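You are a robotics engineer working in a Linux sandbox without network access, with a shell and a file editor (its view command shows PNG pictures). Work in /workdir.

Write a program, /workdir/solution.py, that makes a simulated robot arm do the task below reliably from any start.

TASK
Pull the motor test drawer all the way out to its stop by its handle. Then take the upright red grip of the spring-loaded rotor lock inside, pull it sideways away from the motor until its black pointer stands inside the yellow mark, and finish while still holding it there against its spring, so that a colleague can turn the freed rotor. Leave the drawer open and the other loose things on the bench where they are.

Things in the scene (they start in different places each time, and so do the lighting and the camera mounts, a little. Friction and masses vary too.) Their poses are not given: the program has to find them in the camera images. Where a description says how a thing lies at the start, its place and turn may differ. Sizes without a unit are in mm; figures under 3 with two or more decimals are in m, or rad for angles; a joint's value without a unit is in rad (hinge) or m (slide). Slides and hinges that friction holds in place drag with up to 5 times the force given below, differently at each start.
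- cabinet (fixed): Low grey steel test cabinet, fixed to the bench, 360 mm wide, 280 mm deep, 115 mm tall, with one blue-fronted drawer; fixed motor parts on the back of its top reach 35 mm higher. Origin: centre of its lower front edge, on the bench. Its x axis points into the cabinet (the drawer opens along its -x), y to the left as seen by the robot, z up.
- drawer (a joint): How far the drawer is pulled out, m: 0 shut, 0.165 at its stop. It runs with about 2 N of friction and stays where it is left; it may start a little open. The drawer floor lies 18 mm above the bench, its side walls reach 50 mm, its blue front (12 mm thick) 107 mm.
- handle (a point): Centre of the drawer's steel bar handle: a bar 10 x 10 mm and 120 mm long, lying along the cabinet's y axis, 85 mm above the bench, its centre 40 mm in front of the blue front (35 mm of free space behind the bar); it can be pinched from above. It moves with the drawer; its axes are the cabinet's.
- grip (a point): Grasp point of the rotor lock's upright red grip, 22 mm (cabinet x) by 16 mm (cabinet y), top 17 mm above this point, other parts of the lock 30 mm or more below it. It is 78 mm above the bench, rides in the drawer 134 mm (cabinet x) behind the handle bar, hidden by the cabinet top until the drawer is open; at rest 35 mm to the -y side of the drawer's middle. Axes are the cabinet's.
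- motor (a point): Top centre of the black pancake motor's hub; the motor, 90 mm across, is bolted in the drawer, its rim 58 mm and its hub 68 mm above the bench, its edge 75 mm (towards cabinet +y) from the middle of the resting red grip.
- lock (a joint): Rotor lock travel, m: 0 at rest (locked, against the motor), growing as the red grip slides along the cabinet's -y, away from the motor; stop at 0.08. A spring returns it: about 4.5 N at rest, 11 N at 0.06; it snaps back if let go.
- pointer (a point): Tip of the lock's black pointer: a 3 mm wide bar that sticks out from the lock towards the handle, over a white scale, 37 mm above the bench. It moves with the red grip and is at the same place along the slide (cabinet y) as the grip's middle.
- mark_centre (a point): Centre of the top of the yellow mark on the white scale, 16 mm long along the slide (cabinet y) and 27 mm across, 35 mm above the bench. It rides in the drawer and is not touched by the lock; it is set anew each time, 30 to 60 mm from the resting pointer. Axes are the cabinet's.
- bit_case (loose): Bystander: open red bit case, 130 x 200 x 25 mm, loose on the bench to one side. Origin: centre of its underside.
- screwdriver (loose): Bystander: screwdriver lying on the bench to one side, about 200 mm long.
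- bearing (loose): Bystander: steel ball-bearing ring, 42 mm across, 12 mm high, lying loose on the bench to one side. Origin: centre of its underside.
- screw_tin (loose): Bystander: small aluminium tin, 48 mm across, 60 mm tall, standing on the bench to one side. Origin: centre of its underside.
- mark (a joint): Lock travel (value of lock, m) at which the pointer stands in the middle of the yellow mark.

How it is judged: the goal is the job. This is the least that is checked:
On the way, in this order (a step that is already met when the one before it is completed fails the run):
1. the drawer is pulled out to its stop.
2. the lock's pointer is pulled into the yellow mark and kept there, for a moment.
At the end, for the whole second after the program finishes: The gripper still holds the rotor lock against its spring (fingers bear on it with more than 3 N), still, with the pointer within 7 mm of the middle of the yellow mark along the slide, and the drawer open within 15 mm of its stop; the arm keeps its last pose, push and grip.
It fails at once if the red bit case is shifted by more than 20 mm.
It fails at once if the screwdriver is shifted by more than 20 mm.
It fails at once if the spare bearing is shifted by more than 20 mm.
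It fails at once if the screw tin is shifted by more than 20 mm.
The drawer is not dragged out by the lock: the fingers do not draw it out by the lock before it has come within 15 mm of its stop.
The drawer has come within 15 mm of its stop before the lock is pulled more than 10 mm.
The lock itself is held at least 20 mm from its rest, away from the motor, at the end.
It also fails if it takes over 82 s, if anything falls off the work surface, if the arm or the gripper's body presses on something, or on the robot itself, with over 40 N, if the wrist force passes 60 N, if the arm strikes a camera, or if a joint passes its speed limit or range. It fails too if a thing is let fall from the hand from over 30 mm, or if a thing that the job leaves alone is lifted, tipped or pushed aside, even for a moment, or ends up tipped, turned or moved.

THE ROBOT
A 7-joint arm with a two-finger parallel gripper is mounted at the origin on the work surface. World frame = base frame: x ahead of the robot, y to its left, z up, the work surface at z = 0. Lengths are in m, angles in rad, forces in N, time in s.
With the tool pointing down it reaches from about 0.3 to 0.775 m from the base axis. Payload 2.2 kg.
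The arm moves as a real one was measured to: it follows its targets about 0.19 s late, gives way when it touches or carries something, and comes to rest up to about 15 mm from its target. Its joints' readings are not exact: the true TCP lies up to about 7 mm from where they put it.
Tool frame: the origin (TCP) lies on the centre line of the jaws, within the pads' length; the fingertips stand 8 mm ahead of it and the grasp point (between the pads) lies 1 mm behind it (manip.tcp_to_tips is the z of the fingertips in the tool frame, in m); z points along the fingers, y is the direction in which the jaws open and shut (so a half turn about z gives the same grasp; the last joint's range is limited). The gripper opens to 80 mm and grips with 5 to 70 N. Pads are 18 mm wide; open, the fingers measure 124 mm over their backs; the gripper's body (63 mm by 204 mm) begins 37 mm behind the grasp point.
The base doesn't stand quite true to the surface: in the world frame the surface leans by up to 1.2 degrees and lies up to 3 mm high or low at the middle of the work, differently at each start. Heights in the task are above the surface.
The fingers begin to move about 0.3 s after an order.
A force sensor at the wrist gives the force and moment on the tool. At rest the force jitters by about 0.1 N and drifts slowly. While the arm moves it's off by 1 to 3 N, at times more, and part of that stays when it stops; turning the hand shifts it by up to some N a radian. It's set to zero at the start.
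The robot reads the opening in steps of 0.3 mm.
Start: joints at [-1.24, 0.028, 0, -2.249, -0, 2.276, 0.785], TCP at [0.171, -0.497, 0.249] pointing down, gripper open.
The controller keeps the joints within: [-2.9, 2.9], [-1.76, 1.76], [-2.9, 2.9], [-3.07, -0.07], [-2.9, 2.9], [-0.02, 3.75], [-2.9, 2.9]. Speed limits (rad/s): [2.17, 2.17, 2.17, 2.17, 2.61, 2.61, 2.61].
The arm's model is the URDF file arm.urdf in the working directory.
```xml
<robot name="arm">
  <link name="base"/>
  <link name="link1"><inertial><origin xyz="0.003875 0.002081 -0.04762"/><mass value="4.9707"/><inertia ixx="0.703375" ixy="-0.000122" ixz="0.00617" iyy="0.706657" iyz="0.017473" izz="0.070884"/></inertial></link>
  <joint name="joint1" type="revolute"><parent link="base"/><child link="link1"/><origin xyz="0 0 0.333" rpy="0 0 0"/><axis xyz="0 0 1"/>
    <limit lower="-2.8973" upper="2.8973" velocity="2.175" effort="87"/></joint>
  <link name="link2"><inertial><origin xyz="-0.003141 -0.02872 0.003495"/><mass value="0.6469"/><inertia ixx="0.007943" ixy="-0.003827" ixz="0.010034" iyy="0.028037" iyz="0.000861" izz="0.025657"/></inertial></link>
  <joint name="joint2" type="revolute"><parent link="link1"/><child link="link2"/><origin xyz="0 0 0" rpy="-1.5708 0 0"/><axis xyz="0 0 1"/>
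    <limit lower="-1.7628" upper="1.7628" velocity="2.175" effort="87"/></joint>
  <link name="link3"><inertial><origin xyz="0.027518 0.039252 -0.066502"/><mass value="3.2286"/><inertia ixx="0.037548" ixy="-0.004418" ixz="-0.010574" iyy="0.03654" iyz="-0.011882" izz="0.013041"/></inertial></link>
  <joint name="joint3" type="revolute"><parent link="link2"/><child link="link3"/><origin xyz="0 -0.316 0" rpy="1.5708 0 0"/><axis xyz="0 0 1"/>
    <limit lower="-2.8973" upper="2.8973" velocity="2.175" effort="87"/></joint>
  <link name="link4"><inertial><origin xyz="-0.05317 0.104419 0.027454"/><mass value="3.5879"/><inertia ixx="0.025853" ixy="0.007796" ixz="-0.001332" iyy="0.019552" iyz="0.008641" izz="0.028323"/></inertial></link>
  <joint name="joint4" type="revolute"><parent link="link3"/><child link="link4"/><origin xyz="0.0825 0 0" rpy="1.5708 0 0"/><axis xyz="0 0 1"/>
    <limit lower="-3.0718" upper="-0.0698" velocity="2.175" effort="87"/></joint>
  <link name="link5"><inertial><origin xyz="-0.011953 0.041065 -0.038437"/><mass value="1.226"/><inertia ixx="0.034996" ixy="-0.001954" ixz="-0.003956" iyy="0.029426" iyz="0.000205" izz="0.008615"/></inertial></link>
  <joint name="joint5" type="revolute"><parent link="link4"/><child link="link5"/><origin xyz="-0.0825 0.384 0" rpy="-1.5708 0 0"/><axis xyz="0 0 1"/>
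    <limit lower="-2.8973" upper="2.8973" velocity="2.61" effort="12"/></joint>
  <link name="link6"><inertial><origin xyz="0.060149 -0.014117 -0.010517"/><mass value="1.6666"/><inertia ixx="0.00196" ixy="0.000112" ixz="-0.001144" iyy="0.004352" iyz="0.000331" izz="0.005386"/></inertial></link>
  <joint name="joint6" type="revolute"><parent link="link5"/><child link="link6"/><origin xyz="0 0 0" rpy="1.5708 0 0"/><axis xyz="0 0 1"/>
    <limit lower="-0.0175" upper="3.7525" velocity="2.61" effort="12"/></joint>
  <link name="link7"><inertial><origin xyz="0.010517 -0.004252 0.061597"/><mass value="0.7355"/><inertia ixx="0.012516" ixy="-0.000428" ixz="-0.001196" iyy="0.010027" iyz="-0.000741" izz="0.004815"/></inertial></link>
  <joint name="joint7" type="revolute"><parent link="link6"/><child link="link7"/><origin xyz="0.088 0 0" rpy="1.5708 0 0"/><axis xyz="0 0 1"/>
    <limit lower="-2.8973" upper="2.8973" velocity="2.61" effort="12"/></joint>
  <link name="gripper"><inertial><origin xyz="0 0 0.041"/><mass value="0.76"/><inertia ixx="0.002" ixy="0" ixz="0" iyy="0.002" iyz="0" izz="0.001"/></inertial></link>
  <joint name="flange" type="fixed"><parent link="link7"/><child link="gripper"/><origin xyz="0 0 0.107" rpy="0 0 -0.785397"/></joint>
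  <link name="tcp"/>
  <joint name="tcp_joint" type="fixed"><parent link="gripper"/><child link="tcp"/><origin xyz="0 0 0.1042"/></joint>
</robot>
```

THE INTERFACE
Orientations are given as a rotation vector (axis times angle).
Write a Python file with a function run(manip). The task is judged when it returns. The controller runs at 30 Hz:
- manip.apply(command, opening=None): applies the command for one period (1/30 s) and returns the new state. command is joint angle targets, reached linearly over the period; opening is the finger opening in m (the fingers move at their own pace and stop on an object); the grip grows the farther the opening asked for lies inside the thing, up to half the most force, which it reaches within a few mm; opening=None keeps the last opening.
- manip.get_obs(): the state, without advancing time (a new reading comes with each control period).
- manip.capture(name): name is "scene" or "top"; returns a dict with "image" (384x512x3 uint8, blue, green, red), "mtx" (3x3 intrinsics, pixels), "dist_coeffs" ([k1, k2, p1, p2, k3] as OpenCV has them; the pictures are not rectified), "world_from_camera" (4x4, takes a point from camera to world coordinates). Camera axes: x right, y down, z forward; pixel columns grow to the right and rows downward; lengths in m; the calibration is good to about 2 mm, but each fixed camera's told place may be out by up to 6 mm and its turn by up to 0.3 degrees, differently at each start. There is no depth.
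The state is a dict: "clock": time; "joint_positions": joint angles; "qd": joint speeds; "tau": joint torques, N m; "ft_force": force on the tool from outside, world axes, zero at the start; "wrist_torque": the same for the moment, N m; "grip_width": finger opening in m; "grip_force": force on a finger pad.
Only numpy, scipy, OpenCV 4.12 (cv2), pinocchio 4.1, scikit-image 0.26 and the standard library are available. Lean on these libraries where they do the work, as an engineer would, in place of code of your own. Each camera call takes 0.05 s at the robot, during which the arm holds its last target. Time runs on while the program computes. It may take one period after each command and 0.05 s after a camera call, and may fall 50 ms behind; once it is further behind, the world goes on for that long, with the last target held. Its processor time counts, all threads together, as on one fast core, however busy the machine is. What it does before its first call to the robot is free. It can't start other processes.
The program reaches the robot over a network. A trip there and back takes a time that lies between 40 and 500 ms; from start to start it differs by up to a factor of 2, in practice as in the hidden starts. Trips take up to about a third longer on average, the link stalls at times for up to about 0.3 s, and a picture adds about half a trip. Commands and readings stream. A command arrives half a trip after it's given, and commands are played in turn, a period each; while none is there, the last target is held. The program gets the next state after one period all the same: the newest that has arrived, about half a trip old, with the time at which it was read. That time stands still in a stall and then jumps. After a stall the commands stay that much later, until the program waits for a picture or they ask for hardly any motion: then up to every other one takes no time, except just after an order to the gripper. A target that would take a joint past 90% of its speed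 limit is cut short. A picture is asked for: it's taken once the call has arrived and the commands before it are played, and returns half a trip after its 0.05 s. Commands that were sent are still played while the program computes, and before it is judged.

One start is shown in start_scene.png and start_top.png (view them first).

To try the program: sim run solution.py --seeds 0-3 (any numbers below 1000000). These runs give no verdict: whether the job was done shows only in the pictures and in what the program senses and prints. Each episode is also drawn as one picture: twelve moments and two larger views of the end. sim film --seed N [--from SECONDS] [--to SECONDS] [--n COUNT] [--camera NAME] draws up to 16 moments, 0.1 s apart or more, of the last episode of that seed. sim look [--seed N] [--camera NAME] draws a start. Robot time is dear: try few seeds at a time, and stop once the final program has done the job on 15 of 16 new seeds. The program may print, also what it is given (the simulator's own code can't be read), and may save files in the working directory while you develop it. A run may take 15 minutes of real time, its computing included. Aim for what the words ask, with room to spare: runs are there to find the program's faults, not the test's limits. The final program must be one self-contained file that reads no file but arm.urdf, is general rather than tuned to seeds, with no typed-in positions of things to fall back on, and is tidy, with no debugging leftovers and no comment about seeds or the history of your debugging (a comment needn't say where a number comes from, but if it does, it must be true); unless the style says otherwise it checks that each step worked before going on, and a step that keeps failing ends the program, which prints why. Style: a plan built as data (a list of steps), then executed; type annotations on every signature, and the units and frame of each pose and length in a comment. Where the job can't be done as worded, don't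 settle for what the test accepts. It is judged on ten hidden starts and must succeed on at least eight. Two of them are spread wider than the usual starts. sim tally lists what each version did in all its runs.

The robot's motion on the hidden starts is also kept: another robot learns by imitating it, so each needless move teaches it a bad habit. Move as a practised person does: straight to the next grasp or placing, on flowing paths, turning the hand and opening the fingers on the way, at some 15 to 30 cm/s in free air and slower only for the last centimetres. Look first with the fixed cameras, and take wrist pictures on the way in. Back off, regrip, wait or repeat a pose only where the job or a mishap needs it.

View /workdir/start_scene.png

View /workdir/start_top.png

```bash
cd /workdir; ls -la; sim --help; sim run --help; sim look --help; sim film --help; nproc
```

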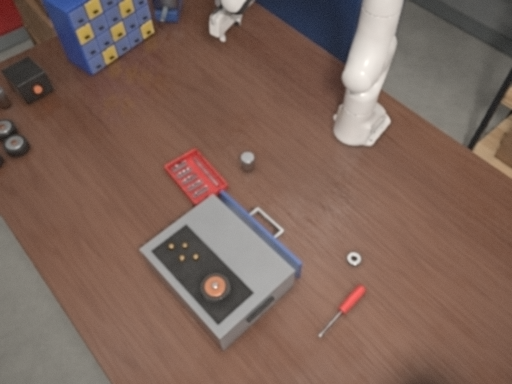

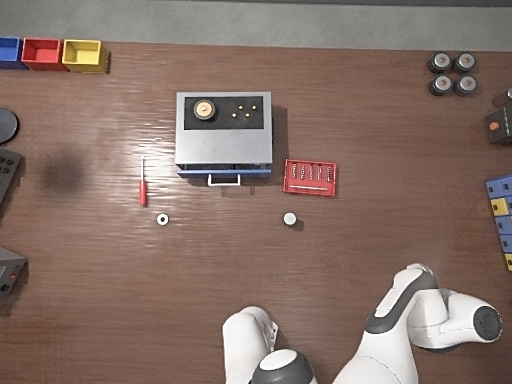

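```text
total 536
drwxr-xr-x  3 agent agent   4096 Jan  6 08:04 .
drwxr-xr-x 23 root  root    4096 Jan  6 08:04 ..
-rw-r--r--  1 agent agent   3571 Jan  1  1970 arm.urdf
drwxr-xr-x  2 agent agent   4096 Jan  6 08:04 pics
-rw-r--r--  1 agent agent 247592 Jan  1  1970 start_scene.png
-rw-r--r--  1 agent agent 279130 Jan  1  1970 start_top.png
usage: sim [-h] {run,look,film,tally} ...

positional arguments:
  {run,look,film,tally}

options:
  -h, --help            show this help message and exit
usage: sim run [-h] [--seeds SEEDS] [--film] program

positional arguments:
  program

options:
  -h, --help     show this help message and exit
  --seeds SEEDS
  --film
usage: sim look [-h] [--seed SEED] [--camera CAMERA]

options:
  -h, --help       show this help message and exit
  --seed SEED
  --camera CAMERA
usage: sim film [-h] [--seed SEED] [--from START] [--to STOP] [--n N]
                [--camera CAMERA]

options:
  -h, --help       show this help message and exit
  --seed SEED
  --from START
  --to STOP
  --n N
  --camera CAMERA
4
```

```bash
cd /workdir; mkdir -p dev data; cat > dev/grab.py <<'E'
import numpy as np, pickle, time, os
def run(manip):
    o=manip.get_obs(); print(o); print([a for a in dir(manip) if not a.startswith('_')], manip.tcp_to_tips)
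    d={}
    for n in ('top','scene'):
        d[n]=manip.capture(n); print(manip.get_obs()['clock'])
        print({k:v for k,v in d[n].items() if k!='image'})
    k=len(os.listdir('/workdir/data'))
    pickle.dump(d,open(f'/workdir/data/s{time.time():.3f}.pkl','wb'))
E
sim run dev/grab.py --seeds 0-1; ls data pics; sim look --seed 2; sim tally
```

```text
seed 0: ran (2.02 s)
  peaks (forces smoothed over 0.04 s; joint_speed as a share of its limit): {'wrist_N': 0.07, 'joint_speed': 0.0}
  printed:
    {'clock': 0.0, 'joint_positions': array([-1.23986282e+00,  2.65165975e-02,  1.25300490e-04, -2.24801393e+00,
           -3.51361564e-08,  2.27637849e+00,  7.85412241e-01]), 'qd': array([-0.00123661, -0.0007666 , -0.00091463, -0.00020549,  0.00066341,
            0.00173896,  0.00027292]), 'tau': array([-1.48048355e-01, -2.85732121e+01, -8.95548328e-02,  2.07777743e+01,
            4.83438806e-01,  2.21953256e+00, -2.65424167e-02]), 'ft_force': array([0., 0., 0.]), 'wrist_torque': array([-0.00264227, -0.00170912, -0.00397439]), 'grip_force': 0.0, 'grip_width': 0.080618}
    ['MotionError', 'apply', 'capture', 'get_obs', 'tcp_to_tips'] 0.008
    0.2583
    {'mtx': array([[305.61602618,   0.        , 255.48246131],
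           [  0.        , 305.61602618, 192.66058608],
           [  0.        ,   0.        ,   1.        ]]), 'dist_coeffs': array([0.02219515, 0.        , 0.        , 0.        , 0.        ]), 'world_from_camera': array([[-0.00733789, -0.9929534 ,  0.11827804,  0.34735003],
           [-0.99993149,  0.0083648 ,  0.00818807, -0.00361345],
           [-0.00911974, -0.11820986, -0.99294676,  1.21385736],
           [ 0.        ,  0.        ,  0.        ,  1.        ]])}
    0.6333
    {'mtx': array([[467.98228431,   0.        , 261.02488934],
           [  0.        , 467.98228431, 192.12564651],
           [  0.        ,   0.        ,   1.        ]]), 'dist_coeffs': array([0.02458599, 0.        , 0.        , 0.        , 0.        ]), 'world_from_camera': array([[-0.766547  ,  0.5356139 , -0.35429289,  1.00670192],
           [ 0.64200781,  0.6522311 , -0.40301435,  0.64069653],
           [ 0.01522076, -0.53638824, -0.8438341 ,  1.36455117],
           [ 0.        ,  0.        ,  0.        ,  1.        ]])}
seed 1: ran (1.83 s)
  peaks (forces smoothed over 0.04 s; joint_speed as a share of its limit): {'wrist_N': 0.07, 'joint_speed': 0.0}
  printed:
    {'clock': 0.0, 'joint_positions': array([-1.24006080e+00,  2.65171571e-02,  1.01591851e-04, -2.24802454e+00,
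            2.13972221e-06,  2.27639738e+00,  7.85396768e-01]), 'qd': array([-0.00103922,  0.00028457,  0.00127757,  0.00115696,  0.0008542 ,
            0.00127448,  0.00029436]), 'tau': array([  0.4609286 , -28.69980946,   0.49992586,  20.72364246,
             0.48343501,   2.21152779,  -0.03004327]), 'ft_force': array([0., 0., 0.]), 'wrist_torque': array([ 0.00392196, -0.00897328,  0.00265483]), 'grip_force': 0.0, 'grip_width': 0.080618}
    ['MotionError', 'apply', 'capture', 'get_obs', 'tcp_to_tips'] 0.008
    0.2
    {'mtx': array([[305.61602618,   0.        , 255.48246131],
           [  0.        , 305.61602618, 192.66058608],
           [  0.        ,   0.        ,   1.        ]]), 'dist_coeffs': array([0.02219515, 0.        , 0.        , 0.        , 0.        ]), 'world_from_camera': array([[-2.00787105e-02, -9.93578365e-01,  1.11350249e-01,
             3.49859732e-01],
           [-9.99796718e-01,  2.01582036e-02, -4.11978267e-04,
             2.18248619e-02],
           [-1.83528829e-03, -1.11335885e-01, -9.93781139e-01,
             1.23446834e+00],
           [ 0.00000000e+00,  0.00000000e+00,  0.00000000e+00,
             1.00000000e+00]])}
    0.45
    {'mtx': array([[467.98228431,   0.        , 261.02488934],
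           [  0.        , 467.98228431, 192.12564651],
           [  0.        ,   0.        ,   1.        ]]), 'dist_coeffs': array([0.02458599, 0.        , 0.        , 0.        , 0.        ]), 'world_from_camera': array([[-0.74979904,  0.54505739, -0.37511844,  1.03073162],
           [ 0.66145688,  0.63170328, -0.40425951,  0.63587086],
           [ 0.01661892, -0.55123806, -0.83418248,  1.3068288 ],
           [ 0.        ,  0.        ,  0.        ,  1.        ]])}
2 run
data:
s1799222717.841.pkl
s1799222717.992.pkl

pics:
picture: /workdir/pics/look_1.png
version 1, dev/grab.py: 2 runs, on seeds 0-1; peak wrist force 0 N, highest fall 0 mm, largest shift of a thing to be left alone 0 mm
The program as it stands hasn't run.
```

```bash
cd /workdir; cat > dev/grab.py <<'E'
import pickle, time
def run(manip):
    d={n:manip.capture(n) for n in ('top','scene')}
    pickle.dump(d,open(f'/workdir/data/s{time.time():.3f}.pkl','wb'))
E
for s in 2 3 4 5 6 7 8 9; do sim run dev/grab.py --seeds $s >/dev/null; done; ls data
cat > dev/mont.py <<'E'
import pickle,glob,cv2,numpy as np
fs=sorted(glob.glob('/workdir/data/s*.pkl'))
for n in ('top','scene'):
    ims=[pickle.load(open(f,'rb'))[n]['image'] for f in fs]
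    while len(ims)%4: ims.append(ims[0]*0)
    cv2.imwrite(f'/workdir/dev/m_{n}.png',np.vstack([np.hstack(ims[i:i+4]) for i in range(0,len(ims),4)]))
E
python3 dev/mont.py
```

View /workdir/dev/m_top.png

View /workdir/dev/m_scene.png

View /workdir/pics/look_1.png

```text
s1799222717.841.pkl
s1799222717.992.pkl
s1799222734.209.pkl
s1799222738.932.pkl
s1799222743.460.pkl
s1799222748.352.pkl
s1799222753.495.pkl
s1799222758.995.pkl
s1799222764.392.pkl
s1799222769.810.pkl
```

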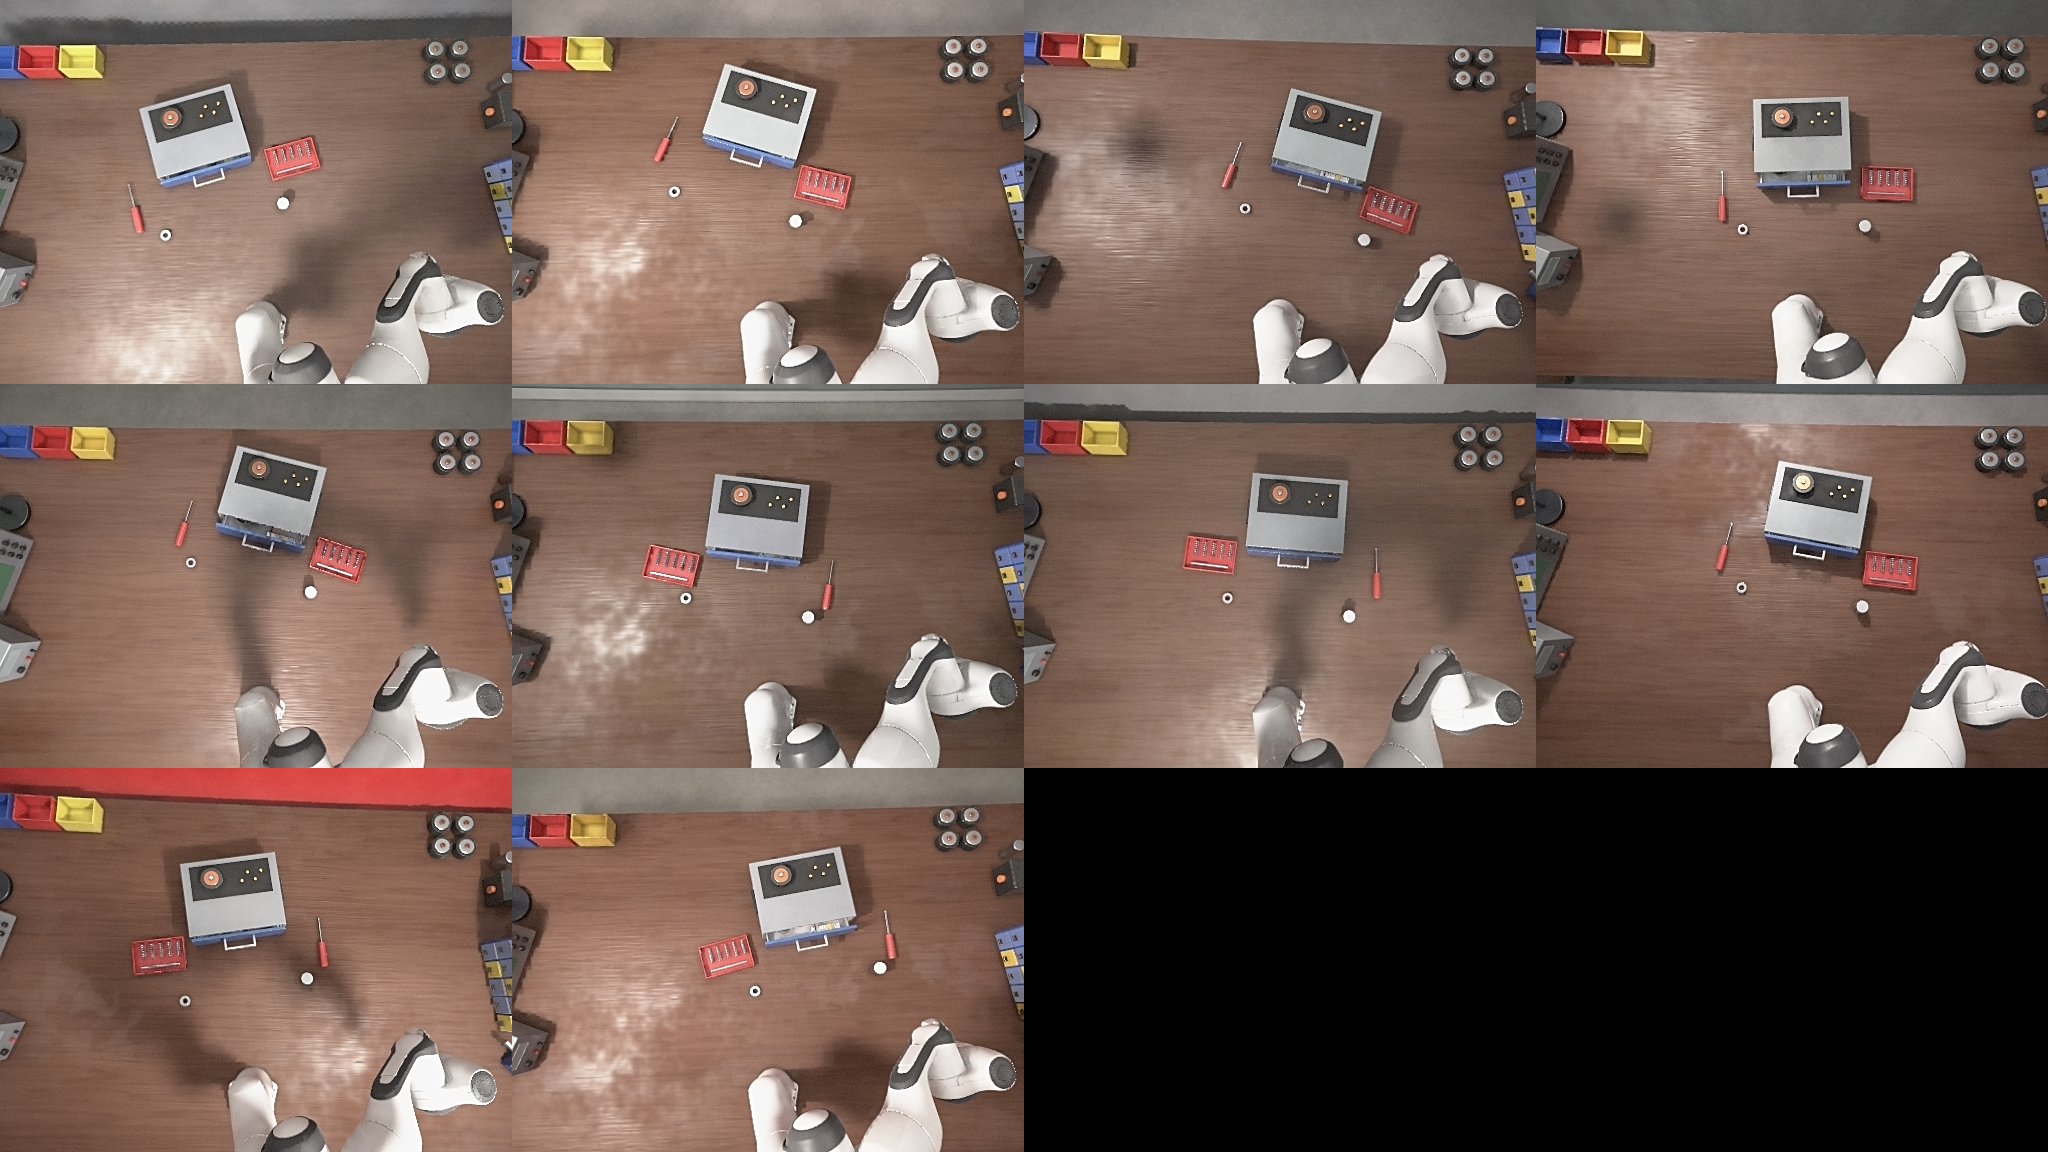

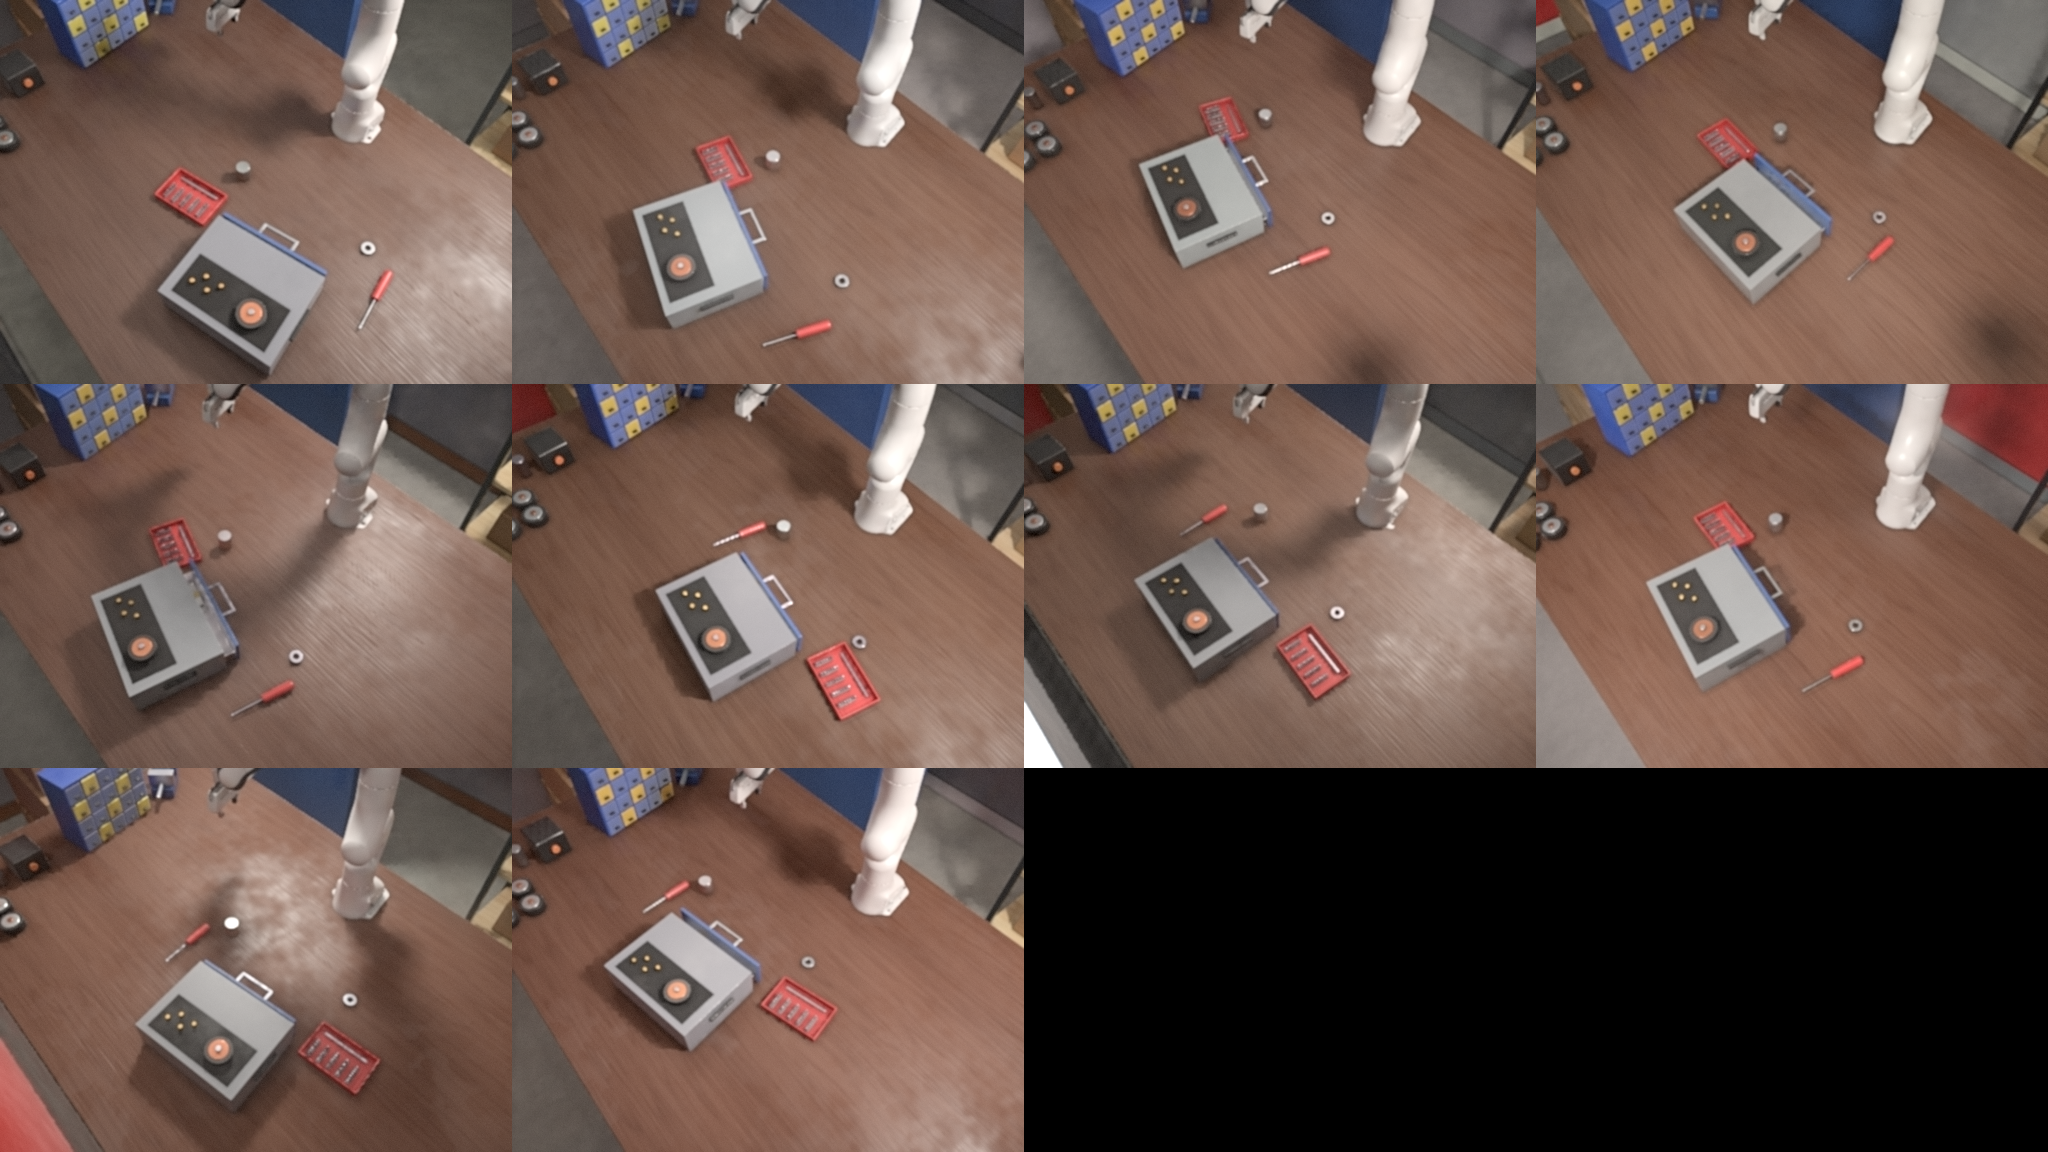

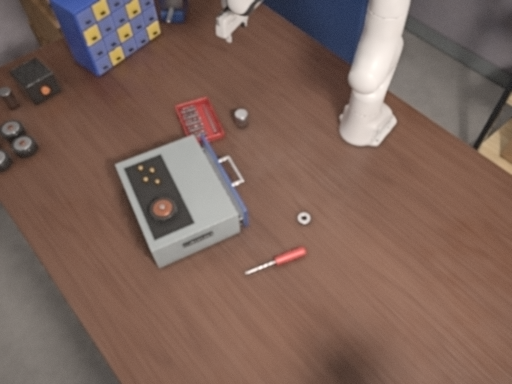

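```bash
cd /workdir; cat > dev/rect.py <<'E'
import pickle,glob,cv2,numpy as np
def proj(c,P):
    T=np.linalg.inv(c['world_from_camera']); p=P@T[:3,:3].T+T[:3,3]
    xy=p[...,:2]/p[...,2:]; r2=(xy**2).sum(-1,keepdims=True); xy=xy*(1+c['dist_coeffs'][0]*r2)
    return xy*np.diag(c['mtx'])[:2]+c['mtx'][:2,2]
def rect(c,z,x0,x1,y0,y1,res):
    X,Y=np.meshgrid(np.arange(x1,x0,-res),np.arange(y1,y0,-res),indexing='ij')
    uv=proj(c,np.stack([X,Y,X*0+z],-1)).astype(np.float32)
    return cv2.remap(c['image'],uv[...,0],uv[...,1],cv2.INTER_CUBIC)
if __name__=='__main__':
    fs=sorted(glob.glob('/workdir/data/s*.pkl'))
    rows=[]
    for n in ('top','scene'):
        rows.append(np.hstack([rect(pickle.load(open(f,'rb'))[n],.115,.42,.98,-.3,.3,.001) for f in (fs[3],fs[4],fs[6])]))
    cv2.imwrite('/workdir/dev/r.png',np.vstack(rows))
E
python3 dev/rect.py
```

View /workdir/dev/r.png

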